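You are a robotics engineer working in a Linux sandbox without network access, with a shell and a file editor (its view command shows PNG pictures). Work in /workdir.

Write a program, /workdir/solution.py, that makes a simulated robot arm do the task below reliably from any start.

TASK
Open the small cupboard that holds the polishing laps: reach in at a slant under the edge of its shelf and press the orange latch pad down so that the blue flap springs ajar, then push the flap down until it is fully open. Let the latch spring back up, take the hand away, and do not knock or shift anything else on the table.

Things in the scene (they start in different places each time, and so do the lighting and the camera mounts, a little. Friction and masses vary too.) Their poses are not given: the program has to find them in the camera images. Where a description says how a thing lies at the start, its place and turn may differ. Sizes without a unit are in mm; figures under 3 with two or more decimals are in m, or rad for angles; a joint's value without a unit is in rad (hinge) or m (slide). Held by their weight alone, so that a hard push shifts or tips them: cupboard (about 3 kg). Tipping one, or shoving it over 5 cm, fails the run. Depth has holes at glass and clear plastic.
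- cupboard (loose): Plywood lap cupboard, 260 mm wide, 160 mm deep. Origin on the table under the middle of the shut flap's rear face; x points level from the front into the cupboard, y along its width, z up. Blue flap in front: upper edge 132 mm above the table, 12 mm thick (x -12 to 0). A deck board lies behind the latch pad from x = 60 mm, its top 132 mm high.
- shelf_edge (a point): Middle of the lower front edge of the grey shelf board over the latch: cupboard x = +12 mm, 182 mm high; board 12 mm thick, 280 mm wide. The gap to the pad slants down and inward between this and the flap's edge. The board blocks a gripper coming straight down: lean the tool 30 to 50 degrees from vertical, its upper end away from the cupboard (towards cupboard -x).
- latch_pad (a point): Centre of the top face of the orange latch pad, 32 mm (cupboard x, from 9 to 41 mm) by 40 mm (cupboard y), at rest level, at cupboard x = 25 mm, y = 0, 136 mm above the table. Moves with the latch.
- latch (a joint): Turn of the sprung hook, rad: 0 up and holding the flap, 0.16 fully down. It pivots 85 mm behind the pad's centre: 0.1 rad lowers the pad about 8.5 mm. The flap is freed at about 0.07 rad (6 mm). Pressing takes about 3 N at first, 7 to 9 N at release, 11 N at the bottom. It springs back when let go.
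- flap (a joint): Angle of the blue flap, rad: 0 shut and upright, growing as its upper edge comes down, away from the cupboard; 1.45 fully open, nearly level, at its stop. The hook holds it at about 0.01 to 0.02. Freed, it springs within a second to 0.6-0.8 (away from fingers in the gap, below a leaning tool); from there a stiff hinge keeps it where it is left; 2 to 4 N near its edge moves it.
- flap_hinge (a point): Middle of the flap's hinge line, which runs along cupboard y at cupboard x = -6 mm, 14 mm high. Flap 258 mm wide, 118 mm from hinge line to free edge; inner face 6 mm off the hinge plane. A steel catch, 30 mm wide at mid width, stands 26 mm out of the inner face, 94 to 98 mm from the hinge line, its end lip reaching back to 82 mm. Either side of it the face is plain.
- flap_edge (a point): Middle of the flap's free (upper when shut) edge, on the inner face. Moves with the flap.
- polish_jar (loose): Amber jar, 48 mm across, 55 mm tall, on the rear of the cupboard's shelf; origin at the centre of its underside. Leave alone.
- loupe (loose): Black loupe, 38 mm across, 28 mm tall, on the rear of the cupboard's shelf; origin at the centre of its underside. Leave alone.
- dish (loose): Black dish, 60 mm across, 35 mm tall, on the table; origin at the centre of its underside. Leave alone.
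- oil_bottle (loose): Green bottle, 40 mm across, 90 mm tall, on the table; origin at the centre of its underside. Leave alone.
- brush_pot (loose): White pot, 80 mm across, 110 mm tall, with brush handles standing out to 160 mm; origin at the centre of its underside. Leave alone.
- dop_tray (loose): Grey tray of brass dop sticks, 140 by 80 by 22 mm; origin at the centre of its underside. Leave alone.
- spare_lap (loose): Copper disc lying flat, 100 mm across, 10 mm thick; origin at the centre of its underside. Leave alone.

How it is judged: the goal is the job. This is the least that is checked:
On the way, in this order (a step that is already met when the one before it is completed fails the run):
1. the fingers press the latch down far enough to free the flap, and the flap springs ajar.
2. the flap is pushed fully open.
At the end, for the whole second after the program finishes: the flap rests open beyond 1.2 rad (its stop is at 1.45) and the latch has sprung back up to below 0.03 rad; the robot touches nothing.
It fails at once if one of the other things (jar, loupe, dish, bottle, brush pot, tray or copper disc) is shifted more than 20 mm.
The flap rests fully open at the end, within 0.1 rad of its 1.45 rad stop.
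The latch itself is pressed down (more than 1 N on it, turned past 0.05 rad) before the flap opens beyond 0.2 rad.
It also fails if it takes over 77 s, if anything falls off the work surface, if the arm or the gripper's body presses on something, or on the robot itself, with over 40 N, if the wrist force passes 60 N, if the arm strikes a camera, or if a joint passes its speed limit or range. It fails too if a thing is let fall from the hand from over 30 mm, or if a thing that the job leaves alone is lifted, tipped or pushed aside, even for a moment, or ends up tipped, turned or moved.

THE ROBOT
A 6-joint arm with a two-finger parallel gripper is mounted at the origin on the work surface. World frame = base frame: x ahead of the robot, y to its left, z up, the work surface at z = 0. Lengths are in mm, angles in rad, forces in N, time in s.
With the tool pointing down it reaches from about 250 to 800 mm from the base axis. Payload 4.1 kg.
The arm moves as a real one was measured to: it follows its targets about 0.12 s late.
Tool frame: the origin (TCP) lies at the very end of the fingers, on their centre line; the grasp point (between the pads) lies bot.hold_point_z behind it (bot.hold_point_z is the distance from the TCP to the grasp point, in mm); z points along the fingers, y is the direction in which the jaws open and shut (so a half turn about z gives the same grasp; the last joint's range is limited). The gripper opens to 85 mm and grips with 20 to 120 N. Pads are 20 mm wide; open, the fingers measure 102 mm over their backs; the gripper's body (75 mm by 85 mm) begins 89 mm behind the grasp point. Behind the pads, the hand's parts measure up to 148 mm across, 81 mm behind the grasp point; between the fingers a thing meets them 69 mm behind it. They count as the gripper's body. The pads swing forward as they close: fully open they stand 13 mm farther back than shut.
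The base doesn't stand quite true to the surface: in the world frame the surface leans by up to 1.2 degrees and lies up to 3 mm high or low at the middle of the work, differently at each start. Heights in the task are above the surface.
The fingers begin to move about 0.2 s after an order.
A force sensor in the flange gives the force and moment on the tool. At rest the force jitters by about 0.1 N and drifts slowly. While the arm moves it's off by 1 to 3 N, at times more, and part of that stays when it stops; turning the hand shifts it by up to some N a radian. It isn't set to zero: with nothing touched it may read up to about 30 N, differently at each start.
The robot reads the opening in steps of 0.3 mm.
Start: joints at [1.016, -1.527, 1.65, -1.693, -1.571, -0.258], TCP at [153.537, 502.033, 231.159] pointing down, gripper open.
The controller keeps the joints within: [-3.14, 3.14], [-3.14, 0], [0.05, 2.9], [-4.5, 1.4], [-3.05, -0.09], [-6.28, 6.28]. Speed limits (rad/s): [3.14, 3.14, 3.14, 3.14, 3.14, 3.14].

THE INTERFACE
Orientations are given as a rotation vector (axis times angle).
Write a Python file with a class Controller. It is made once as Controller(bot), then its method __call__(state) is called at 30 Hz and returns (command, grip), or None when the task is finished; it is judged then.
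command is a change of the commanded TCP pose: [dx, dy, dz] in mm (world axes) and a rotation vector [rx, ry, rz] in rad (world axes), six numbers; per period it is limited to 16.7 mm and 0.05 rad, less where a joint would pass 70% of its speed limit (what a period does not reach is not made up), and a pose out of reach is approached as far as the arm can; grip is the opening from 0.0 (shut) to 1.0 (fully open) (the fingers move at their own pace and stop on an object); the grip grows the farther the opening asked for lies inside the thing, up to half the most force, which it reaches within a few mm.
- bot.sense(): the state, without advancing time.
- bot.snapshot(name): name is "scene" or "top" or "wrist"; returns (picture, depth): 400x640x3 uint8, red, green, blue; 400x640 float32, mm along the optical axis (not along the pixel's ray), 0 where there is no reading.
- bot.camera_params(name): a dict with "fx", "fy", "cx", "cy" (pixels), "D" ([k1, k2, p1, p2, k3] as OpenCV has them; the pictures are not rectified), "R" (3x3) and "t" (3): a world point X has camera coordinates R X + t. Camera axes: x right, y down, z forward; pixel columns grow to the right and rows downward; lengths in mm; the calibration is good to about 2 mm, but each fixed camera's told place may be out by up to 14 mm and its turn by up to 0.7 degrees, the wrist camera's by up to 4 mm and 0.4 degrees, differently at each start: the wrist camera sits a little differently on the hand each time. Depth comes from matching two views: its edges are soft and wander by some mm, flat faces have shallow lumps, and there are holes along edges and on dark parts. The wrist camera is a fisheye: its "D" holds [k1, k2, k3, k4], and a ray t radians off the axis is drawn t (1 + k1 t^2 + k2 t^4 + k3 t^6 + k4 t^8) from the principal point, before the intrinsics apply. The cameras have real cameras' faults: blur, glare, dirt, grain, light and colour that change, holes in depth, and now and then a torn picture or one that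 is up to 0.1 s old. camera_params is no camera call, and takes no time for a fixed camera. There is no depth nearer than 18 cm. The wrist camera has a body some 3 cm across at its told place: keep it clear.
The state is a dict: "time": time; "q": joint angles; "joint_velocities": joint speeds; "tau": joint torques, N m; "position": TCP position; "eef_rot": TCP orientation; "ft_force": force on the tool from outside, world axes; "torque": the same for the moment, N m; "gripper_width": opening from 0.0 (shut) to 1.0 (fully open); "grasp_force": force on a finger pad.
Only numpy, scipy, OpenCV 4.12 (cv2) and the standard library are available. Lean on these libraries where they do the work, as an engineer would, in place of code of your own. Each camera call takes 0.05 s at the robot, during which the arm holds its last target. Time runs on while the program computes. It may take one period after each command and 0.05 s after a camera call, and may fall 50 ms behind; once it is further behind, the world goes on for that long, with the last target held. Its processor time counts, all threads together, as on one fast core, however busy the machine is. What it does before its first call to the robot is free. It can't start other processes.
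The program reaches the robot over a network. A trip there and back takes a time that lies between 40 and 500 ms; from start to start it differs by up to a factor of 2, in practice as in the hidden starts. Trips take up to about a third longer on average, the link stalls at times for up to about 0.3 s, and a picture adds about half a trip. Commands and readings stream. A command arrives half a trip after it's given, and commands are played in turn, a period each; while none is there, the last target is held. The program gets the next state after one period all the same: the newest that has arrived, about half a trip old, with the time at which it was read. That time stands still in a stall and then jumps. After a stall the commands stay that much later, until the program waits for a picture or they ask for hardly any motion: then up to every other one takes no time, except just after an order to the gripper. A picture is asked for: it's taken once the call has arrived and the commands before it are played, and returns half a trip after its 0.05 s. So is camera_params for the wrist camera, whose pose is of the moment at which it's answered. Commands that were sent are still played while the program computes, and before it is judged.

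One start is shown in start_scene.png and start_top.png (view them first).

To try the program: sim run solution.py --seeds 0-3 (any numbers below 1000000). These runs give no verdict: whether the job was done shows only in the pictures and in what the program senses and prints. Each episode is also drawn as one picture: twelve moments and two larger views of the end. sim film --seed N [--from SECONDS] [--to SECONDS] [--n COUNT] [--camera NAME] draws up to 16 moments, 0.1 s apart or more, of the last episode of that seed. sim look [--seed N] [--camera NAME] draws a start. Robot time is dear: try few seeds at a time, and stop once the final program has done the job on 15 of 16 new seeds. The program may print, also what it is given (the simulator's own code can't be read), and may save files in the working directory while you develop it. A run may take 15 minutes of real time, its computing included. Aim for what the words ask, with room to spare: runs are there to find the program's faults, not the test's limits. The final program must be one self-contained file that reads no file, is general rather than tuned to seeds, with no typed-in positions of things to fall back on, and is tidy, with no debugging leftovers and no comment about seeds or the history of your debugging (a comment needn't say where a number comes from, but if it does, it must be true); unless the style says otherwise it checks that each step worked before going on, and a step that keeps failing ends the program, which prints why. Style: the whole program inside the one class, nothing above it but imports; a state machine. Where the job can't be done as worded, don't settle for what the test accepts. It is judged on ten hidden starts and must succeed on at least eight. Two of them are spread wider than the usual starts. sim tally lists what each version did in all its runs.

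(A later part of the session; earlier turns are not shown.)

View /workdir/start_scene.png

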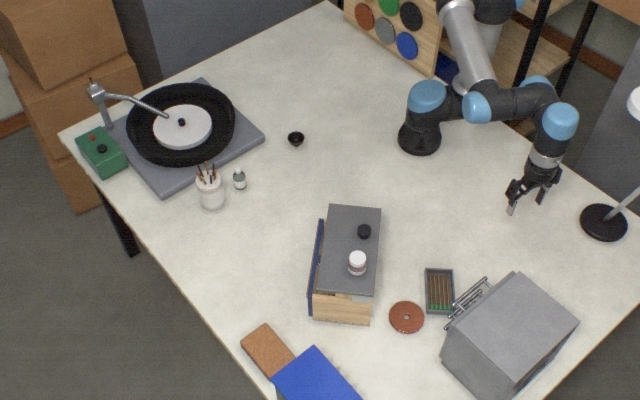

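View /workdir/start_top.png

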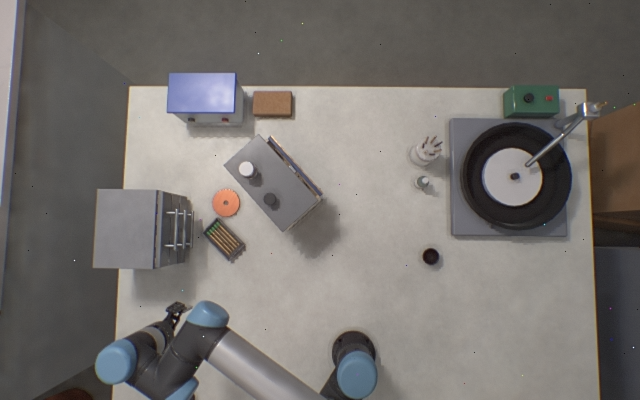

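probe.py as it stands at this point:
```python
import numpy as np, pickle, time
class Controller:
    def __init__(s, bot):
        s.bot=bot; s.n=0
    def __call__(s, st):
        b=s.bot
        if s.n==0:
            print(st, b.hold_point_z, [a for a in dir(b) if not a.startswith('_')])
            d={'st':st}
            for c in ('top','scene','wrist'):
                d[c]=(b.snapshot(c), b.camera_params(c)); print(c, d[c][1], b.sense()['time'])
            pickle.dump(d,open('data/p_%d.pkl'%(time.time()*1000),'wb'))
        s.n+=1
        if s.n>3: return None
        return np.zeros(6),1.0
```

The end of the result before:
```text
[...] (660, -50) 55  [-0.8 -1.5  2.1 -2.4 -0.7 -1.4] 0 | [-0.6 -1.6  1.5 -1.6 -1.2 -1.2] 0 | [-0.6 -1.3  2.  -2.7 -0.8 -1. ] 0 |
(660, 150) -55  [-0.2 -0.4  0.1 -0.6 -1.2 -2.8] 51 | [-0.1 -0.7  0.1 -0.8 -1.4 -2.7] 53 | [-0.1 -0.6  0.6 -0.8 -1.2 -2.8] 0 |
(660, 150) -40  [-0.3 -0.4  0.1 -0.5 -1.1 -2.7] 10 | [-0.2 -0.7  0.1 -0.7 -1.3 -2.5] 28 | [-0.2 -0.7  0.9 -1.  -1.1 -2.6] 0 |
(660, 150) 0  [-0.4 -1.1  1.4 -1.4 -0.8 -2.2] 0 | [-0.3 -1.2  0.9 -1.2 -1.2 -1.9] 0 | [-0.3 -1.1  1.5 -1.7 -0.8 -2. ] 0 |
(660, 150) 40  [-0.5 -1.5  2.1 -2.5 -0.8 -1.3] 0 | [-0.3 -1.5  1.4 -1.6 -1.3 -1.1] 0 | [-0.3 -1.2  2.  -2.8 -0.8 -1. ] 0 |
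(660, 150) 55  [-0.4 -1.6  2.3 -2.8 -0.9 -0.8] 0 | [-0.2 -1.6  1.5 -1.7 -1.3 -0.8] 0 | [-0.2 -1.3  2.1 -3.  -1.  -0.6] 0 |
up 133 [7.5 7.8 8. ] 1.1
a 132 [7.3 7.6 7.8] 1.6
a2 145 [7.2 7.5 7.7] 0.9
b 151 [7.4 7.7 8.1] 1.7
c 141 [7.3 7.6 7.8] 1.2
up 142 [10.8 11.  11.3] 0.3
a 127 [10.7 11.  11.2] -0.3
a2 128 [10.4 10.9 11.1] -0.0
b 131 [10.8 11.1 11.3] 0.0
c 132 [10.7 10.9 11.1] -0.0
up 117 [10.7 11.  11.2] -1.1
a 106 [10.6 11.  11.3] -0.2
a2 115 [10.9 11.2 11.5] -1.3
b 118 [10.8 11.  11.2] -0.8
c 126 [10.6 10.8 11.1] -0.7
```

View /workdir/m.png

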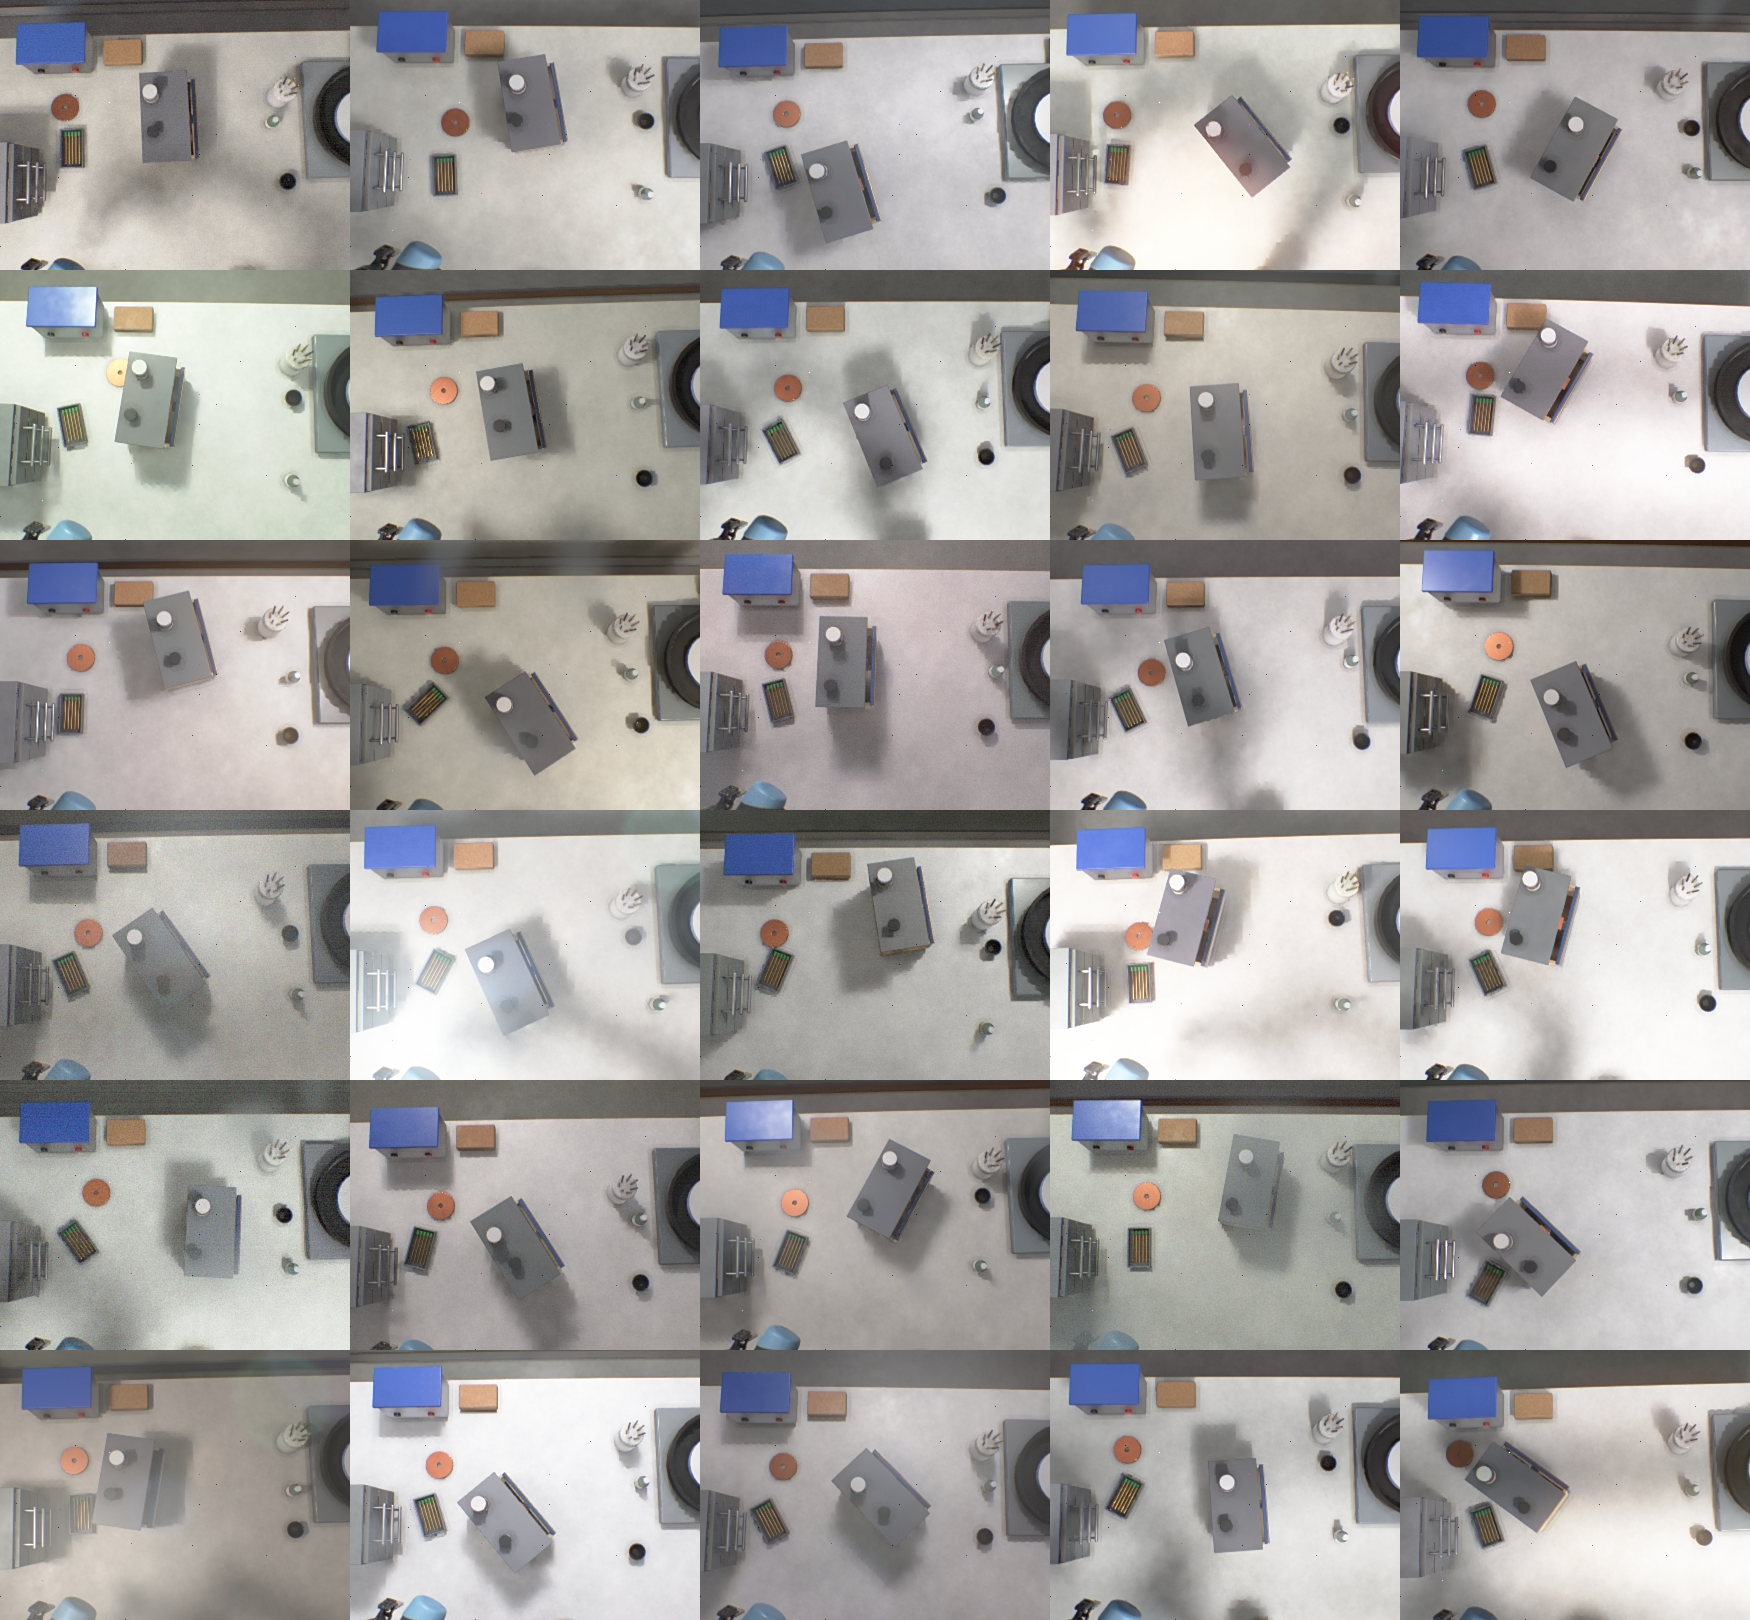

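```bash
cd /workdir; cat > solution.py <<'E'
from collections import deque

import cv2
import numpy as np
from scipy.optimize import least_squares
from scipy.spatial.transform import Rotation


class Controller:
    """Opens the lap cupboard: presses its latch, then pushes its flap down.

    A state machine. Each state is a method that looks at the outcome of the
    last motion, queues the next motion and returns the name of the next state.
    That state runs once the arm has come to rest.

    Motions are planned in the cupboard's frame (mm, rad) for the "toe": the
    edge of the shut fingertips that is lowest when the tool leans. The tool
    leans with its upper end away from the cupboard, wrist camera uppermost.
    """

    RATE = 30.0
    MAX_TRIES = 3
    TIME_LIMIT = 72.0

    # The cupboard and the fingers.
    SHELF_TOP, SHELF_FRONT, SHELF_WIDTH, SHELF_DEPTH = 194.0, 12.0, 280.0, 148.0
    FLAP_FRONT, FLAP_HALF_THICKNESS = -12.0, 6.0
    FLAP_SHUT, FLAP_STOP = 0.015, 1.45
    HINGE = np.array([-6.0, 0.0, 14.0])
    PAD_TOP = 136.0
    FINGER_HALF_WIDTH = 10.0

    # Poses of the hand.
    TRAVEL_HEIGHT = 310.0
    PRESS_LEAN, PUSH_LEAN = np.radians(47.0), np.radians(10.0)
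    FRONT_VIEW = np.array([-78.0, 0.0, 146.0])
    HIGH_VIEW = np.array([-115.0, 0.0, 178.0])
    PRESS_X, HOVER = 19.0, 6.0
    PRESS_DEPTH = 10.5
    PUSH_RADIUS, PUSH_OFFSET = 102.0, 45.0

    # Changes of force (N) that stop a motion.
    FREE_FORCE, BUMP_FORCE = 20.0, 8.0
    TOUCH_FORCE, PRESS_FORCE = 3.0, 15.0
    PUSH_FORCE, SEAT_FORCE = 12.0, 3.0

    def __init__(self, bot):
        self.bot = bot
        self.states = {handler.__name__: handler for handler in (
            self.locate, self.face_cupboard, self.measure, self.reach_in,
            self.touch_pad, self.press_pad, self.hold_pad, self.withdraw,
            self.check_ajar, self.push_flap, self.seat_flap, self.lift_hand,
            self.check_open)}
        self.state = "locate"
        self.tries = {}
        self.rays = {}

        self.now = bot.sense()
        self.position = np.array(self.now["position"], float)
        self.rotation = Rotation.from_rotvec(self.now["eef_rot"])
        self.path = deque()
        self.forces = deque(maxlen=4)
        self.force_zero = np.array(self.now["ft_force"], float)
        self.force_limit, self.lead = self.FREE_FORCE, np.inf
        self.contact = None
        self.last_progress = self.now["time"]

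        self.origin, self.axes = np.zeros(3), np.eye(3)
        self.pad_height = self.touch_height = self.PAD_TOP
        self.flap_angle = self.FLAP_SHUT

    def __call__(self, state):
        self.now = state
        self.forces.append(state["ft_force"])
        if state["time"] > self.TIME_LIMIT:
            self.state = self.give_up("out of time")
        elif not self.path and self.at_rest():
            self.state = self.states[self.state]()
            self.now = self.bot.sense()
            self.last_progress = self.now["time"]
        elif state["time"] - self.last_progress > 4.0:
            self.state = self.give_up("the arm does not reach its target")
        if self.state in ("done", "failed"):
            return None
        return self.next_command(), 0.0

    # ---------------------------------------------------------------- states

    def locate(self):
        """Find the cupboard roughly with a fixed camera and travel to it."""
        camera = ("top", "scene")[self.tries.get("locate", 0) % 2]
        if not self.find_shelf(self.look(camera)[1]):
            return self.retry("locate", "the cupboard's shelf was not found")
        self.guard(self.FREE_FORCE)
        self.move_tcp(np.r_[self.position[:2], self.TRAVEL_HEIGHT], self.rotation, 200.0)
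        self.move([-60.0, 0.0, self.TRAVEL_HEIGHT], self.PRESS_LEAN / 2, 220.0)
        return "face_cupboard"

    def face_cupboard(self):
        if self.contact is not None:
            return self.give_up("the hand met something on its way")
        self.guard(self.FREE_FORCE)
        self.move(self.FRONT_VIEW, self.PRESS_LEAN, 140.0)
        return "measure"

    def measure(self):
        """Refine the cupboard's pose with the wrist camera."""
        if self.contact is not None:
            return self.give_up("the hand met something in front of the cupboard")
        if not self.fit_cupboard(*self.look("wrist")):
            return self.retry("measure", "the flap, shelf and pad were not all seen")
        self.guard(self.BUMP_FORCE)
        self.move([-30.0, 0.0, self.PAD_TOP + self.HOVER + 4.0], self.PRESS_LEAN, 70.0)
        return "reach_in"

    def reach_in(self):
        """Slide the fingers between the shelf and the flap, to just above the pad."""
        if self.contact is not None:
            return self.give_up("the hand met something in front of the gap")
        self.guard(self.BUMP_FORCE, lead=12.0)
        self.move([self.PRESS_X, 0.0, self.PAD_TOP + self.HOVER], self.PRESS_LEAN, 30.0)
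        return "touch_pad"

    def touch_pad(self):
        """Creep down until the pad is felt."""
        if self.contact is not None:
            return self.back_out("the fingers caught on something in the gap")
        self.guard(self.TOUCH_FORCE, lead=3.0)
        self.move([self.PRESS_X, 0.0, self.PAD_TOP - 8.0], self.PRESS_LEAN, 6.0, even=True)
        return "press_pad"

    def press_pad(self):
        """Press past the release point, but short of the latch's own stop."""
        if self.contact is None:
            return self.back_out("the latch pad was not felt")
        self.touch_height = np.clip(self.contact[2], self.PAD_TOP - 4.0, self.PAD_TOP + 3.0)
        depth = self.PRESS_DEPTH + 1.5 * self.tries.get("face_cupboard", 0)
        self.guard(self.PRESS_FORCE, lead=3.0, tare=False)
        self.move([self.PRESS_X, 0.0, self.touch_height - depth], self.PRESS_LEAN, 8.0, even=True)
        return "hold_pad"

    def hold_pad(self):
        """Give the flap time to spring clear, then let the latch up gently."""
        self.guard(self.FREE_FORCE, tare=False)
        self.pause(0.8)
        self.move([self.PRESS_X, 0.0, self.PAD_TOP + self.HOVER], self.PRESS_LEAN, 20.0)
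        return "withdraw"

    def withdraw(self):
        self.guard(self.FREE_FORCE)
        self.move(self.FRONT_VIEW + [0.0, 0.0, 12.0], self.PRESS_LEAN, 80.0)
        self.move(self.HIGH_VIEW, self.PUSH_LEAN, 100.0)
        return "check_ajar"

    def check_ajar(self):
        """See that the flap is free, and set the toe just off its inner face."""
        if self.contact is not None:
            return self.give_up("the hand caught on something as it withdrew")
        angle = self.find_flap(self.look("wrist")[1])
        if angle is None:
            return self.retry("check_ajar", "the flap was not seen")
        if angle < 0.25:
            return self.retry("face_cupboard", "the flap stays latched")
        self.flap_angle = angle
        start = self.flap_point(angle - 0.15)
        self.guard(self.BUMP_FORCE)
        self.move(np.r_[start[:2], 150.0], self.PUSH_LEAN, 100.0)
        self.move(start, self.PUSH_LEAN, 60.0)
        return "push_flap"

    def push_flap(self):
        """Follow the flap's arc to a little short of its stop."""
        if self.contact is not None:
            self.rise()
            return self.retry("check_ajar", "the fingers met something above the flap")
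        self.guard(self.PUSH_FORCE, lead=25.0)
        self.swing(self.flap_angle - 0.15, self.FLAP_STOP - 0.08, 40.0)
        return "seat_flap"

    def seat_flap(self):
        """Creep on until the stop is felt on top of the hinge's friction."""
        if self.contact is None:
            self.guard(self.SEAT_FORCE, lead=1.5)
            self.swing(self.FLAP_STOP - 0.08, self.FLAP_STOP + 0.02, 4.0)
        return "lift_hand"

    def lift_hand(self):
        self.rise()
        return "check_open"

    def check_open(self):
        """With the hand clear, see that the flap is down and the latch is up."""
        if self.contact is not None:
            return self.give_up("the hand caught on something as it rose")
        picture, points = self.look("wrist")
        angle, pad = self.find_flap(points), self.find_pad(picture, points)
        if angle is None or pad is None:
            return self.retry("check_open", "the flap and the pad were not both seen")
        if angle < self.FLAP_STOP - 0.06:
            return self.retry("check_ajar", f"the flap is open only {angle:.2f} rad")
        if pad[2] < self.pad_height - 2.5:
            return self.retry("check_open", "the latch has not sprung back up")
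        print(f"Done: the flap is open {angle:.2f} rad and the latch is up.")
        return "done"

    def back_out(self, reason):
        """Leave the gap, to measure and press again."""
        self.guard(self.FREE_FORCE)
        self.move(self.toe(self.position) + [-6.0, 0.0, 4.0], self.PRESS_LEAN, 20.0)
        self.move(self.FRONT_VIEW, self.PRESS_LEAN, 60.0)
        return self.retry("face_cupboard", reason)

    def retry(self, state, reason):
        self.tries[state] = self.tries.get(state, 0) + 1
        if self.tries[state] >= self.MAX_TRIES:
            return self.give_up(reason)
        print(f"Trying again: {reason}.")
        return state

    def give_up(self, reason):
        print(f"Giving up in state {self.state}: {reason}.")
        return "failed"

    # ---------------------------------------------------------------- motion

    def next_command(self):
        """Take one step along the queued path, unless the force guard stops it."""
        if not self.path:
            return np.zeros(6)
        if np.linalg.norm(np.mean(self.forces, axis=0) - self.force_zero) > self.force_limit:
            self.contact = self.toe(self.now["position"])
            self.path.clear()
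            position = np.array(self.now["position"], float)
            rotation = Rotation.from_rotvec(self.now["eef_rot"])
            self.plan(lambda s, start=self.position: start + s * (position - start),
                      rotation, 150.0, shortest=0.1)
            self.force_limit = self.lead = np.inf
        if np.linalg.norm(self.position - self.now["position"]) > self.lead:
            return np.zeros(6)
        position, rotation = self.path.popleft()
        command = np.r_[position - self.position, (rotation * self.rotation.inv()).as_rotvec()]
        self.position, self.rotation = position, rotation
        self.last_progress = self.now["time"]
        return command

    def at_rest(self):
        turn = self.rotation * Rotation.from_rotvec(self.now["eef_rot"]).inv()
        return (np.linalg.norm(self.position - self.now["position"]) < 1.0
                and turn.magnitude() < 0.005
                and np.abs(self.now["joint_velocities"]).max() < 0.005)

    def guard(self, force, lead=np.inf, tare=True):
        """Set the force that stops the next motions, and how far the commands
        may run ahead of the reported position, which bounds the overshoot."""
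        self.force_limit, self.lead, self.contact = force, lead, None
        if tare:
            self.force_zero = np.mean(self.forces, axis=0)

    def path_end(self):
        return self.path[-1] if self.path else (self.position, self.rotation)

    def plan(self, curve, rotation, speed, even=False, shortest=0.4):
        """Queue the TCP along curve(0..1) at a mean speed, turning to rotation."""
        start = self.path_end()[1]
        turn = (rotation * start.inv()).as_rotvec()
        samples = [curve(s) for s in np.linspace(0.0, 1.0, 9)]
        length = np.linalg.norm(np.diff(samples, axis=0), axis=1).sum()
        duration = max(length / speed, np.linalg.norm(turn) / 0.55, shortest)
        share = np.linspace(0.0, 1.0, int(np.ceil(duration * self.RATE)) + 1)[1:]
        if not even:
            share = (1.0 - np.cos(np.pi * share)) / 2.0
        self.path.extend((curve(s), Rotation.from_rotvec(s * turn) * start) for s in share)

    def move_tcp(self, position, rotation, speed, even=False):
        start = self.path_end()[0]
        self.plan(lambda s: start + s * (position - start), rotation, speed, even)

    def move(self, toe, lean, speed, even=False):
        self.move_tcp(*self.tool_pose(toe, lean), speed, even)

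    def swing(self, first, last, speed):
        """Carry the toe along the flap's arc between two of its angles."""
        def pose(s):
            return self.tool_pose(self.flap_point(first + s * (last - first)), self.PUSH_LEAN)
        self.plan(lambda s: pose(s)[0], pose(1.0)[1], speed)

    def rise(self):
        """Lift the toe off the flap and return to the high view."""
        self.guard(self.FREE_FORCE)
        self.move(self.toe(self.position) + [8.0, 0.0, 25.0], self.PUSH_LEAN, 50.0)
        self.move(self.HIGH_VIEW, self.PUSH_LEAN, 100.0)

    def pause(self, seconds):
        self.path.extend([self.path_end()] * int(seconds * self.RATE))

    # -------------------------------------------------------------- geometry

    def tool_pose(self, toe, lean):
        """World pose of the TCP for a toe position in the cupboard's frame."""
        c, s = np.cos(lean), np.sin(lean)
        tool = self.axes @ np.array([[c, 0.0, s], [0.0, -1.0, 0.0], [s, 0.0, -c]])
        position = self.origin + self.axes @ toe + self.FINGER_HALF_WIDTH * tool[:, 0]
        return position, Rotation.from_matrix(tool)

    def toe(self, position):
        """The toe, in the cupboard's frame, for a world position of the TCP."""
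        return self.local(position - self.rotation.apply([self.FINGER_HALF_WIDTH, 0.0, 0.0]))

    def local(self, points):
        return (points - self.origin) @ self.axes

    def flap_point(self, angle):
        """Where to push the inner face: beside the catch, on the robot's side."""
        side = np.sign(self.local(np.zeros(3))[1]) or 1.0
        point = [self.FLAP_HALF_THICKNESS, side * self.PUSH_OFFSET, self.PUSH_RADIUS]
        return self.HINGE + Rotation.from_euler("y", -angle).apply(point)

    def set_frame(self, origin, inward, up):
        up = up / np.linalg.norm(up)
        along = np.cross(up, inward)
        along /= np.linalg.norm(along)
        self.origin, self.axes = origin, np.column_stack([np.cross(along, up), along, up])

    @staticmethod
    def inside(points, low, high):
        return np.all((points > low) & (points < high), axis=-1)

    @staticmethod
    def fit_plane(points, axis):
        """Robust fit of one coordinate as (a, b, c) . (the other two, 1)."""
        if len(points) < 300:
            return None
        points = points[::1 + len(points) // 2000].astype(float)
        others = np.c_[np.delete(points, axis, axis=1), np.ones(len(points))]
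        guess = [0.0, 0.0, np.median(points[:, axis])]
        return least_squares(lambda w: others @ w - points[:, axis], guess, lambda w: others,
                             loss="cauchy", f_scale=2.0, x_scale="jac").x

    # ------------------------------------------------------------ perception

    def look(self, camera):
        """A picture and the world point of each pixel (NaN without depth)."""
        picture, depth = self.bot.snapshot(camera)
        params = self.bot.camera_params(camera)
        if camera not in self.rays:
            rows, columns = np.indices(depth.shape, dtype=np.float32)
            pixels = np.dstack([columns, rows]).reshape(-1, 1, 2)
            matrix = np.array([[params["fx"], 0.0, params["cx"]],
                               [0.0, params["fy"], params["cy"]], [0.0, 0.0, 1.0]])
            lens = cv2.fisheye if camera == "wrist" else cv2
            flat = lens.undistortPoints(pixels, matrix, np.asarray(params["D"], float))
            self.rays[camera] = np.dstack([flat.reshape(*depth.shape, 2), np.ones_like(depth)])
        depth = np.where(depth > 0, depth, np.nan)
        points = (self.rays[camera] * depth[..., None] - params["t"]) @ params["R"]
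        if camera == "wrist":
            points += self.mount_correction(points)
        return picture, points

    def mount_correction(self, points):
        """Shift that puts the side of the fingers, as seen, where it really is."""
        tool = Rotation.from_rotvec(self.now["eef_rot"]).as_matrix()
        seen = (points - self.now["position"]) @ tool
        side = seen[self.inside(seen, [0.0, -12.0, -18.0], [20.0, 12.0, -4.0])]
        if len(side) < 30:
            return np.zeros(3)
        return np.clip(self.FINGER_HALF_WIDTH - np.median(side[:, 0]), -5.0, 5.0) * tool[:, 0]

    def find_shelf(self, points):
        """Set the cupboard's frame from the outline of its shelf board."""
        reachable = np.hypot(points[..., 0], points[..., 1]) < 950.0
        table = self.fit_plane(points[reachable & (np.abs(points[..., 2]) < 35.0)], 2)
        if table is None:
            return False
        height = points[..., 2] - points[..., :2] @ table[:2] - table[2]
        level = (reachable & (np.abs(height - self.SHELF_TOP) < 14.0)).astype(np.uint8)
        level = cv2.morphologyEx(cv2.medianBlur(level, 3), cv2.MORPH_OPEN, np.ones((5, 5)))
        count, labels, stats, _ = cv2.connectedComponentsWithStats(level)
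        boards = []
        for label in range(1, count):
            if stats[label, cv2.CC_STAT_AREA] > 800:
                patch = points[(labels == label) & (np.abs(height - self.SHELF_TOP) < 14.0)]
                centre, size, turn = cv2.minAreaRect(patch[:, :2].astype(np.float32))
                misfit = abs(max(size) - self.SHELF_WIDTH) + abs(min(size) - self.SHELF_DEPTH)
                boards.append((misfit, centre, np.radians(turn + 90.0 * (size[0] > size[1]))))
        if not boards or min(boards)[0] > 45.0:
            return False
        _, centre, heading = min(boards)
        centre = np.r_[centre, 0.0]
        inward = np.array([np.cos(heading), np.sin(heading), 0.0])

        # The jar and the loupe stand on the rear half of the board.
        self.set_frame(centre, inward, np.array([0.0, 0.0, 1.0]))
        board = np.dstack([self.local(points)[..., :2], height - self.SHELF_TOP])
        things = board[self.inside(board, [-85.0, -140.0, 18.0], [85.0, 140.0, 75.0])]
        if len(things) < 30:
            return False
        inward *= np.sign(np.median(things[:, 0]))
        origin = centre - (self.SHELF_FRONT + self.SHELF_DEPTH / 2.0) * inward
        self.set_frame(origin, inward, np.array([0.0, 0.0, 1.0]))
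        return True

    def fit_cupboard(self, picture, points):
        """Refine the frame from the table, the shelf, the shut flap and the pad."""
        seen = self.local(points)
        table = self.fit_plane(seen[self.inside(seen, [-250, -280, -20], [150, 280, 20])], 2)
        shelf = self.fit_plane(seen[self.inside(seen, [35, -110, 174], [130, 110, 214])], 2)
        if table is None or shelf is None:
            return False
        level = shelf @ [60.0, 0.0, 1.0] - 60.0 * table[0] - self.SHELF_TOP
        if abs(level - table[2]) > 5.0:
            return False
        self.set_frame(self.origin + level * self.axes[:, 2], self.axes[:, 0],
                       self.axes @ [-table[0], -table[1], 1.0])

        seen = self.local(points)
        flap = self.fit_plane(seen[self.inside(seen, [-50, -100, 35], [25, 100, 110])], 0)
        if flap is None or abs(flap[0]) > 0.25 or abs(flap[1]) > 0.1:
            return False
        middle = 72.0
        expected = self.FLAP_FRONT - self.FLAP_SHUT * (middle - self.HINGE[2])
        shift = flap @ [0.0, middle, 1.0] - expected
        self.set_frame(self.origin + shift * self.axes[:, 0],
                       self.axes @ [1.0, -flap[0], 0.0], self.axes[:, 2])

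        pad = self.find_pad(picture, points)
        if pad is None or abs(pad[2] - self.PAD_TOP) > 4.0:
            return False
        self.origin = self.origin + pad[1] * self.axes[:, 1]
        self.pad_height = pad[2]
        return True

    def find_pad(self, picture, points):
        """Middle of the front part of the orange pad's top, or None."""
        seen = self.local(points)
        orange = picture[..., 0] > picture[..., 2]
        mask = orange & self.inside(seen, [12.0, -65.0, 128.0], [30.0, 65.0, 142.0])
        count, labels, stats, _ = cv2.connectedComponentsWithStats(mask.astype(np.uint8))
        if count < 2:
            return None
        top = seen[labels == 1 + np.argmax(stats[1:, cv2.CC_STAT_AREA])]
        if len(top) < 100 or not 25.0 < np.ptp(top[:, 1]) < 55.0:
            return None
        return np.median(top, axis=0)

    def find_flap(self, points):
        """The flap's angle, from its inner face either side of the catch, or None."""
        seen = self.local(points) - self.HINGE
        x, y, z = seen[self.inside(seen, [-125.0, -105.0, -4.0], [12.0, 105.0, 125.0])].T
        radius = np.hypot(x, z)
        band = (np.abs(y) > 30.0) & (radius > 70.0) & (radius < 112.0)
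        angles = np.arctan2(-x[band], z[band]) + np.arcsin(self.FLAP_HALF_THICKNESS / radius[band])
        rim = (np.abs(y) > 30.0) & (np.abs(x) < 9.0) & (np.abs(z - 118.0) < 4.0)
        if rim.sum() > 400:
            return self.FLAP_SHUT
        if len(angles) < 400:
            return None
        return float(np.median(angles))
E
cat > mkdbg.sh <<'E'
sed 's/^class Controller:/class Base:/' ${1:-solution.py} > dbg.py
cat >> dbg.py <<'F'

import pickle, time
class Controller(Base):
    def __init__(s, bot):
        super().__init__(bot); s.log=[]; s.shots=[]; s.name='data/r_%d.pkl'%(time.time()*1000)
    def look(s, cam):
        r=super().look(cam); s.shots.append((cam,s.state,r[0],r[1].astype('f4'),s.origin.copy(),s.axes.copy())); return r
    def mount_correction(s,p):
        r=super().mount_correction(p); s.mc=float(r@s.rotation.apply([1,0,0])); return r
    def find_flap(s,p):
        r=super().find_flap(p); print('   flap',r,'mc %.1f'%s.mc); return r
    def find_pad(s,a,p):
        r=super().find_pad(a,p); print('   pad',None if r is None else r.round(1),'mc %.1f'%s.mc); return r
    def __call__(s, st):
        old=s.state; con=s.contact; f=(np.mean(s.forces,axis=0)-s.force_zero)@s.axes if s.forces else np.zeros(3)
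        r=super().__call__(st)
        s.log.append((st['time'],old,s.toe(st['position']),s.toe(s.position),st['ft_force']@s.axes,st['q'],st['joint_velocities']))
        if old!=s.state and (old in('touch_pad','press_pad','hold_pad','seat_flap','lift_hand','check_open') or con is not None): print('%.1f'%st['time'],old,'toe',s.toe(st['position']).round(1),'F',f.round(1),'contact',None if con is None else con.round(1))
        if old!=s.state and old in('measure',): print('   origin',s.origin.round(1),'yaw %.1f'%(90-np.degrees(np.arctan2(s.axes[1,0],s.axes[0,0]))), 'shift',s.local(s.shots[-1][4]).round(1))
        if r is None: pickle.dump((s.log,s.shots),open(s.name,'wb')); print(s.name)
        return r
F
E
sh mkdbg.sh
cat > t0.py <<'E'
import pickle,glob,numpy as np,time
from solution import Controller
class Bot:
    def sense(s): return s.st
    def snapshot(s,n): return s.d[n][0]
    def camera_params(s,n): return s.d[n][1]
for f in sorted(glob.glob('data/p_*')):
    b=Bot(); b.d=pickle.load(open(f,'rb')); b.st=b.d['st']; c=Controller(b)
    for n in('top','scene'):
        t=time.time(); print(n,c.find_shelf(c.look(n)[1]),c.origin.round(1),c.axes[:,0].round(3),time.time()-t)
for f in sorted(glob.glob('data/q_*')):
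    d=pickle.load(open(f,'rb')); b=Bot(); b.st=d['a'][2]; b.d={'top':d['top'],'wrist':d['a']}; c=Controller(b)
    c.find_shelf(c.look('top')[1]); t=time.time(); print(c.fit_cupboard(*c.look('wrist')),c.origin.round(1),c.pad_height,time.time()-t)
    b.d['wrist']=d['c']; c.now=d['c'][2]; im,p=c.look('wrist'); print(c.find_flap(p),c.find_pad(im,p))
E
python3 t0.py
```

```text
top True [519.2  76.5   0. ] [ 0.357  0.934 -0.   ] 0.16338133811950684
scene True [494.5  85.3   0. ] [ 0.358  0.934 -0.   ] 0.11528801918029785
top True [621.5 113.7   0. ] [ 0.445  0.895 -0.   ] 0.10638976097106934
scene True [619.4 113.4   0. ] [ 0.469  0.883 -0.   ] 0.1237950325012207
top True [425.4 265.7   0. ] [ 0.106  0.994 -0.   ] 0.11955380439758301
scene True [411.  276.1   0. ] [ 0.116  0.993 -0.   ] 0.1255631446838379
True [511.7  76.7   2.4] 135.83995811374467 0.2173175811767578
0.015 [ 17.72645404  -0.39203643 135.28243259]
True [628.2 111.6  -2.4] 135.60811275116063 0.22269892692565918
0.015 [ 1.78095511e+01 -3.56974264e-02  1.33700977e+02]
True [427.7 266.6   2.6] 136.16720754734934 0.18581151962280273
0.015 [ 17.7838255   -1.17270192 136.35044387]
```

```bash
cd /workdir; python3 - <<'E'
s=open('solution.py').read()
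s=s.replace('''        picture, points = self.look("wrist")
        angle, pad''','''        picture, points = self.look("wrist")
        points = self.levelled(points)
        angle, pad''')
s=s.replace('''    def find_shelf(self''','''    def levelled(self, points):
        """The points, raised or lowered so that the table is at height zero."""
        seen = self.local(points)
        table = seen[self.inside(seen, [-250, -280, -10], [0, 280, 10])]
        return points - np.median(table[:, 2]) * self.axes[:, 2] if len(table) else points

    def find_shelf(self''')
open('solution.py','w').write(s)
E
sh mkdbg.sh; sim run dbg.py --seeds 0
```

```text
seed 0: ran (35.23 s, 0.16 s of it while the program computed)
  peaks (forces smoothed over 0.04 s; joint_speed as a share of its limit): {'wrist_N': 17.23, 'joint_speed': 0.34}
  printed:
       pad [ 20.9   6.8 135.6] mc 2.8
       origin [512.1  76.9   2.4] yaw 19.8 shift [ 2.  -6.8 -2.4]
    10.6 touch_pad toe [ 18.9   0.  142. ] F [0.  0.1 0.1] contact None
    13.1 press_pad toe [ 19.   -0.2 134.8] F [-0.3  0.6  2. ] contact [ 1.900e+01 -1.000e-01  1.347e+02]
    15.3 hold_pad toe [ 18.5  -0.8 128.1] F [-5.1  3.2  8.1] contact [ 18.5  -0.6 127.7]
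       flap 0.755988599986968 mc 2.5
    26.5 seat_flap toe [-104.9   44.9   40.4] F [-1.8  0.6  2.1] contact None
    30.4 lift_hand toe [-107.    44.8   30.9] F [-0.5  1.1  3. ] contact None
       flap 1.4516133259063349 mc 2.7
       pad [ 19.3   0.3 136. ] mc 2.7
    Done: the flap is open 1.45 rad and the latch is up.
    33.0 check_open toe [-115.    0.  178.] F [ 2.1 -1.6 -6.7] contact None
    data/r_1799217166977.pkl
seed 0 drawn, picture: /workdir/pics/film_7_0.png
1 run
```

```bash
cd /workdir; cat > lg.py <<'E'
import pickle,sys,glob,numpy as np
np.set_printoptions(precision=1,suppress=True,linewidth=150)
f=sys.argv[1] if len(sys.argv)>1 and sys.argv[1]!='-' else sorted(glob.glob('data/r_*'))[-1]
log,_=pickle.load(open(f,'rb'))
sts=sys.argv[2].split(',') if len(sys.argv)>2 else ['press_pad','hold_pad','withdraw','seat_flap','lift_hand']
st=int(sys.argv[3]) if len(sys.argv)>3 else 4
f0=None
for i,(t,s,p,c,F,q,qd) in enumerate(log):
    if s not in sts: f0=None; continue
    if f0 is None: f0=F
    if i%st==0: print('%.2f'%t,s,p,c,F-f0,'%.4f'%abs(qd).max())
E
python3 lg.py
```

View /workdir/pics/film_7_0.png

```text
10.74 press_pad [ 19.   0. 142.] [ 19.    0.  141.2] [-0.2 -0.2 -0.1] 0.0012
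10.90 press_pad [ 19.   0. 142.] [ 19.   -0.  140.4] [ 0.1 -0.1  0.2] 0.0012
11.02 press_pad [ 19.   0. 142.] [ 19.    0.  139.6] [-0.1 -0.1 -0.2] 0.0004
11.12 press_pad [ 19.   -0.  141.9] [ 19.    0.  138.8] [-0.3 -0.1 -0.1] 0.0110
11.29 press_pad [ 19.  -0. 141.] [ 19.   -0.  138.2] [-0.4  0.3 -0.5] 0.0176
11.41 press_pad [ 19.    0.  140.3] [ 19.    0.  137.4] [-0.4 -0.2 -0.4] 0.0171
11.54 press_pad [ 19.    0.  139.5] [ 19.   -0.  136.6] [-0.1 -0.1 -0.5] 0.0180
11.69 press_pad [ 19.    0.  138.6] [ 19.    0.  135.8] [-0.2  0.2  0.2] 0.0172
11.82 press_pad [ 19.    0.  137.8] [ 19.   0. 135.] [ 0.1 -0.3  0.2] 0.0177
11.97 press_pad [ 19.   0. 137.] [ 19.   -0.  134.2] [ 0.3 -0.2 -0.3] 0.0189
12.08 press_pad [ 19.    0.  136.3] [ 19.    0.  133.4] [-0.  -0.3 -0. ] 0.0183
12.22 press_pad [ 19.    0.  135.5] [ 19.   -0.  132.6] [0.1 0.1 0.1] 0.0186
12.35 press_pad [ 19.   -0.1 134.9] [ 19.   -0.  131.8] [-1.6  1.1  3.8] 0.0184
12.50 press_pad [ 18.9  -0.2 134. ] [ 19.   -0.1 134.7] [-3.7  1.3  5.2] 0.0186
12.62 press_pad [ 18.8  -0.2 133.3] [ 19.   -0.1 134.7] [-5.4  1.8  5.9] 0.0185
12.77 press_pad [ 18.8  -0.3 132.5] [ 19.   -0.1 134.7] [-6.1  1.6  6.4] 0.0067
12.89 press_pad [ 18.9  -0.2 134. ] [ 19.   -0.1 134.7] [-1.   1.1  2.7] 0.0374
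13.02 press_pad [ 19.   -0.2 134.7] [ 19.   -0.1 134.7] [ 0.  -0.1  1.5] 0.0050
13.16 hold_pad [ 19.   -0.2 134.8] [ 19.   -0.1 133.6] [-0.2  0.   1.5] 0.0009
13.28 hold_pad [ 19.1  -0.2 134.8] [ 19.   -0.1 132.6] [-0.3 -0.   1.5] 0.0016
13.40 hold_pad [ 19.1  -0.2 134.8] [ 19.   -0.1 131.8] [-0.1  0.1  1.4] 0.0005
13.47 hold_pad [ 19.1  -0.2 134.7] [ 19.   -0.1 131.5] [-0.4  0.4  2.5] 0.0116
13.62 hold_pad [ 19.   -0.3 133.8] [ 19.   -0.1 130.7] [-3.3  1.2  4.5] 0.0220
13.80 hold_pad [ 18.8  -0.4 132.5] [ 19.   -0.1 129.7] [-6.9  2.1  6.7] 0.0192
13.95 hold_pad [ 18.8  -0.4 132. ] [ 19.   -0.1 128.9] [-6.9  2.7  7. ] 0.0076
14.08 hold_pad [ 18.8  -0.4 131.4] [ 19.   -0.1 128.4] [-5.8  1.8  7.1] 0.0207
14.21 hold_pad [ 18.7  -0.5 130.5] [ 19.   -0.  127.3] [-7.7  1.7  8.2] 0.0225
14.37 hold_pad [ 18.6  -0.5 129.5] [ 19.   -0.  126.5] [-9.5  2.4  9. ] 0.0149
14.50 hold_pad [ 18.6  -0.5 128.9] [ 19.   -0.  125.7] [-9.6  2.2  9.5] 0.0189
14.60 hold_pad [ 18.6  -0.6 128.2] [ 19.   -0.  125.2] [-10.3   2.1   9.9] 0.0239
14.77 hold_pad [ 18.5  -0.6 127.1] [ 18.5  -0.6 127.7] [-10.9   1.7  10.1] 0.0152
14.90 hold_pad [ 18.5  -0.7 126.5] [ 18.5  -0.6 127.7] [-12.5   2.1  10.7] 0.0156
15.03 hold_pad [ 18.4  -0.7 125.8] [ 18.5  -0.6 127.7] [-13.3   2.3  11.1] 0.0085
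15.12 hold_pad [ 18.3  -0.8 126.6] [ 18.5  -0.6 127.7] [-7.7  2.8  9. ] 0.0456
15.29 hold_pad [ 18.5  -0.8 128.1] [ 18.5  -0.6 127.7] [-3.   2.8  7. ] 0.0044
15.43 withdraw [ 18.5  -0.8 128.1] [ 18.5  -0.6 127.7] [-3.2  2.5  6.9] 0.0007
15.51 withdraw [ 18.5  -0.8 128.1] [ 18.5  -0.6 127.7] [-3.4  2.3  6.7] 0.0012
15.69 withdraw [ 18.5  -0.8 128.1] [ 18.5  -0.6 127.7] [-3.5  2.5  6.7] 0.0010
15.79 withdraw [ 18.5  -0.8 128.1] [ 18.5  -0.6 127.7] [-3.1  2.2  6.7] 0.0006
15.94 withdraw [ 18.5  -0.8 128.1] [ 18.5  -0.6 127.7] [-3.1  2.4  6.8] 0.0010
16.08 withdraw [ 18.5  -0.8 128.1] [ 18.5  -0.6 127.8] [-3.6  2.3  6.7] 0.0007
16.23 withdraw [ 18.5  -0.8 128.1] [ 18.6  -0.5 129.5] [-3.2  2.3  6.7] 0.0007
16.36 withdraw [ 18.5  -0.8 128.1] [ 18.7  -0.4 132.9] [-3.   2.2  6.9] 0.0009
16.45 withdraw [ 18.5  -0.8 128.1] [ 18.8  -0.2 136.9] [-3.2  2.3  6.6] 0.0022
16.63 withdraw [ 18.7  -0.7 129.6] [ 18.9  -0.1 140.3] [0.7 1.3 4.7] 0.0418
16.77 withdraw [ 18.9  -0.5 131.8] [ 19.   -0.  141.9] [2.4 0.2 2.3] 0.0745
16.87 withdraw [ 19.   -0.4 134.4] [ 19.  -0. 142.] [ 1.9 -0.7  1.6] 0.0909
16.98 withdraw [ 18.9  -0.2 137.5] [ 19.  -0. 142.] [ 0.2 -0.5  0. ] 0.0846
17.15 withdraw [ 19.   -0.1 141. ] [ 19.  -0. 142.] [-0.1  0.3 -0.1] 0.0403
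17.29 withdraw [ 19.   -0.  141.9] [ 19.  -0. 142.] [-0.4 -0.2 -0.5] 0.0066
23.77 seat_flap [-59.2  45.  101.3] [-60.3  45.  100.5] [-0.1 -0.   0.1] 0.0008
23.90 seat_flap [-59.2  45.  101.3] [-62.9  45.   98.9] [ 0.1 -0.   0.2] 0.0007
24.03 seat_flap [-59.3  45.  101.2] [-66.6  45.   96.2] [-0.3 -0.1 -0.1] 0.0039
24.06 seat_flap [-59.4  45.  101.2] [-71.3  45.   92.6] [-0.1 -0.  -0.2] 0.0093
24.27 seat_flap [-61.8  45.   99.6] [-76.6  45.   87.9] [ 0.2 -0.3  0. ] 0.0405
24.41 seat_flap [-63.4  45.   98.5] [-82.   45.   82.3] [0.1 0.2 0.2] 0.0120
24.50 seat_flap [-63.8  45.   98.3] [-83.3  45.   80.8] [-0.   0.1  0.2] 0.0226
24.64 seat_flap [-66.8  45.   96.1] [-86.   45.   77.6] [0.6 0.4 0.1] 0.0724
24.83 seat_flap [-73.5  45.   90.6] [-90.9  45.   70.9] [0.9 0.4 0.5] 0.0955
24.96 seat_flap [-78.5  45.   85.9] [-94.1  45.   65.8] [0.6 0.9 1.2] 0.0998
25.06 seat_flap [-82.   45.   82.2] [-96.9  45.   60.7] [-0.3 -0.   0.8] 0.0563
25.23 seat_flap [-87.   44.9  76.3] [-99.2  45.   55.8] [-0.8 -0.1  2.3] 0.1210
25.37 seat_flap [-91.6  44.9  69.7] [-101.6   45.    50.1] [-0.4  0.8  2.7] 0.1402
25.48 seat_flap [-95.2  44.9  63.8] [-103.2   45.    45.4] [-0.4  0.7  2.1] 0.1201
25.63 seat_flap [-98.3  44.9  57.8] [-104.2   45.    42.1] [-1.   1.1  2.7] 0.1299
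25.75 seat_flap [-100.6   44.9   52.7] [-104.7   45.    40.4] [-1.1  1.4  3.5] 0.1253
25.78 seat_flap [-101.2   44.9   51.3] [-104.8   45.    40.2] [-0.5  1.1  2.9] 0.1227
25.99 seat_flap [-103.7   44.9   44.4] [-104.8   45.    40.2] [-1.7  0.8  2.8] 0.0708
26.14 seat_flap [-104.3   44.9   42.4] [-104.8   45.    40.2] [-1.4  0.1  2.1] 0.0138
26.28 seat_flap [-104.6   44.9   41.2] [-104.8   45.    40.2] [-1.2  0.8  2.2] 0.0294
26.41 seat_flap [-104.9   44.9   40.5] [-104.8   45.    40.2] [-1.6  0.6  2. ] 0.0075
26.56 lift_hand [-104.9   44.9   40.3] [-104.8   45.    40.2] [-1.   0.8  2.1] 0.0009
26.68 lift_hand [-104.9   44.9   40.3] [-104.8   45.    40. ] [-1.6  0.8  2.2] 0.0005
26.82 lift_hand [-104.9   44.9   40.3] [-104.9   45.    39.6] [-1.7  0.4  2.3] 0.0006
26.92 lift_hand [-104.9   44.9   40.3] [-105.    45.    39.2] [-1.7  0.6  2.2] 0.0028
26.92 lift_hand [-104.9   44.9   40.3] [-105.1   45.    38.8] [-1.7  0.6  2.2] 0.0028
27.18 lift_hand [-105.    44.9   40. ] [-105.2   45.    38.4] [-1.5  0.5  2.2] 0.0024
27.32 lift_hand [-105.    44.9   39.9] [-105.2   45.    38.4] [-1.4  0.6  2.2] 0.0030
27.44 lift_hand [-105.1   44.9   39.7] [-105.3   45.    38.2] [-1.3  0.8  2.5] 0.0087
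27.63 lift_hand [-105.2   44.9   39.1] [-105.4   45.    37.5] [-1.1  0.8  2.5] 0.0117
27.76 lift_hand [-105.3   44.9   38.6] [-105.6   45.    37. ] [-1.2  0.7  2.3] 0.0061
27.87 lift_hand [-105.4   44.9   38.4] [-105.6   45.    36.8] [-1.8  0.8  2.6] 0.0108
28.00 lift_hand [-105.5   44.9   37.8] [-105.7   45.    36.2] [-1.6  0.8  2.6] 0.0158
28.17 lift_hand [-105.7   44.9   37.2] [-105.9   45.    35.6] [-1.2  0.5  2.7] 0.0050
28.28 lift_hand [-105.7   44.9   36.9] [-105.9   45.    35.4] [-1.5  1.2  2.8] 0.0119
28.42 lift_hand [-105.9   44.9   36.3] [-106.    45.    34.7] [-1.5  1.   3. ] 0.0108
28.42 lift_hand [-105.9   44.9   36.3] [-106.    45.    34.7] [-1.5  1.   3. ] 0.0108
28.70 lift_hand [-106.1   44.9   35.5] [-106.1   45.    34.5] [-1.5  0.3  2.5] 0.0030
28.83 lift_hand [-106.1   44.9   35.5] [-106.2   45.    33.9] [-1.1  0.2  2.4] 0.0007
28.95 lift_hand [-106.1   44.9   35.2] [-106.3   45.    33.6] [-1.3  0.3  2.6] 0.0132
29.06 lift_hand [-106.2   44.9   34.9] [-106.3   45.    33.4] [-1.3  0.6  2.9] 0.0067
29.23 lift_hand [-106.3   44.9   34.2] [-106.5   45.    32.6] [-1.8  0.4  2.4] 0.0124
29.37 lift_hand [-106.4   44.9   33.8] [-106.5   45.    32.3] [-1.8  0.5  2.8] 0.0114
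29.43 lift_hand [-106.5   44.9   33.6] [-106.6   45.    32. ] [-1.9  0.6  2.7] 0.0060
29.63 lift_hand [-106.6   44.9   32.9] [-106.6   45.    31.7] [-1.9  0.7  2.1] 0.0135
29.73 lift_hand [-106.7   44.9   32.6] [-106.7   45.    31.1] [-1.5  0.5  2.5] 0.0089
29.89 lift_hand [-106.7   44.9   32.1] [-106.8   45.    30.7] [-1.5  0.5  2.5] 0.0050
30.01 lift_hand [-106.8   44.9   31.8] [-106.8   45.    30.4] [-1.6  0.5  2.6] 0.0100
30.15 lift_hand [-106.9   44.9   31.4] [-106.9   45.    30.3] [-2.   0.7  2.9] 0.0106
30.15 lift_hand [-106.9   44.9   31.4] [-106.9   45.    30.2] [-2.   0.7  2.9] 0.0106
```

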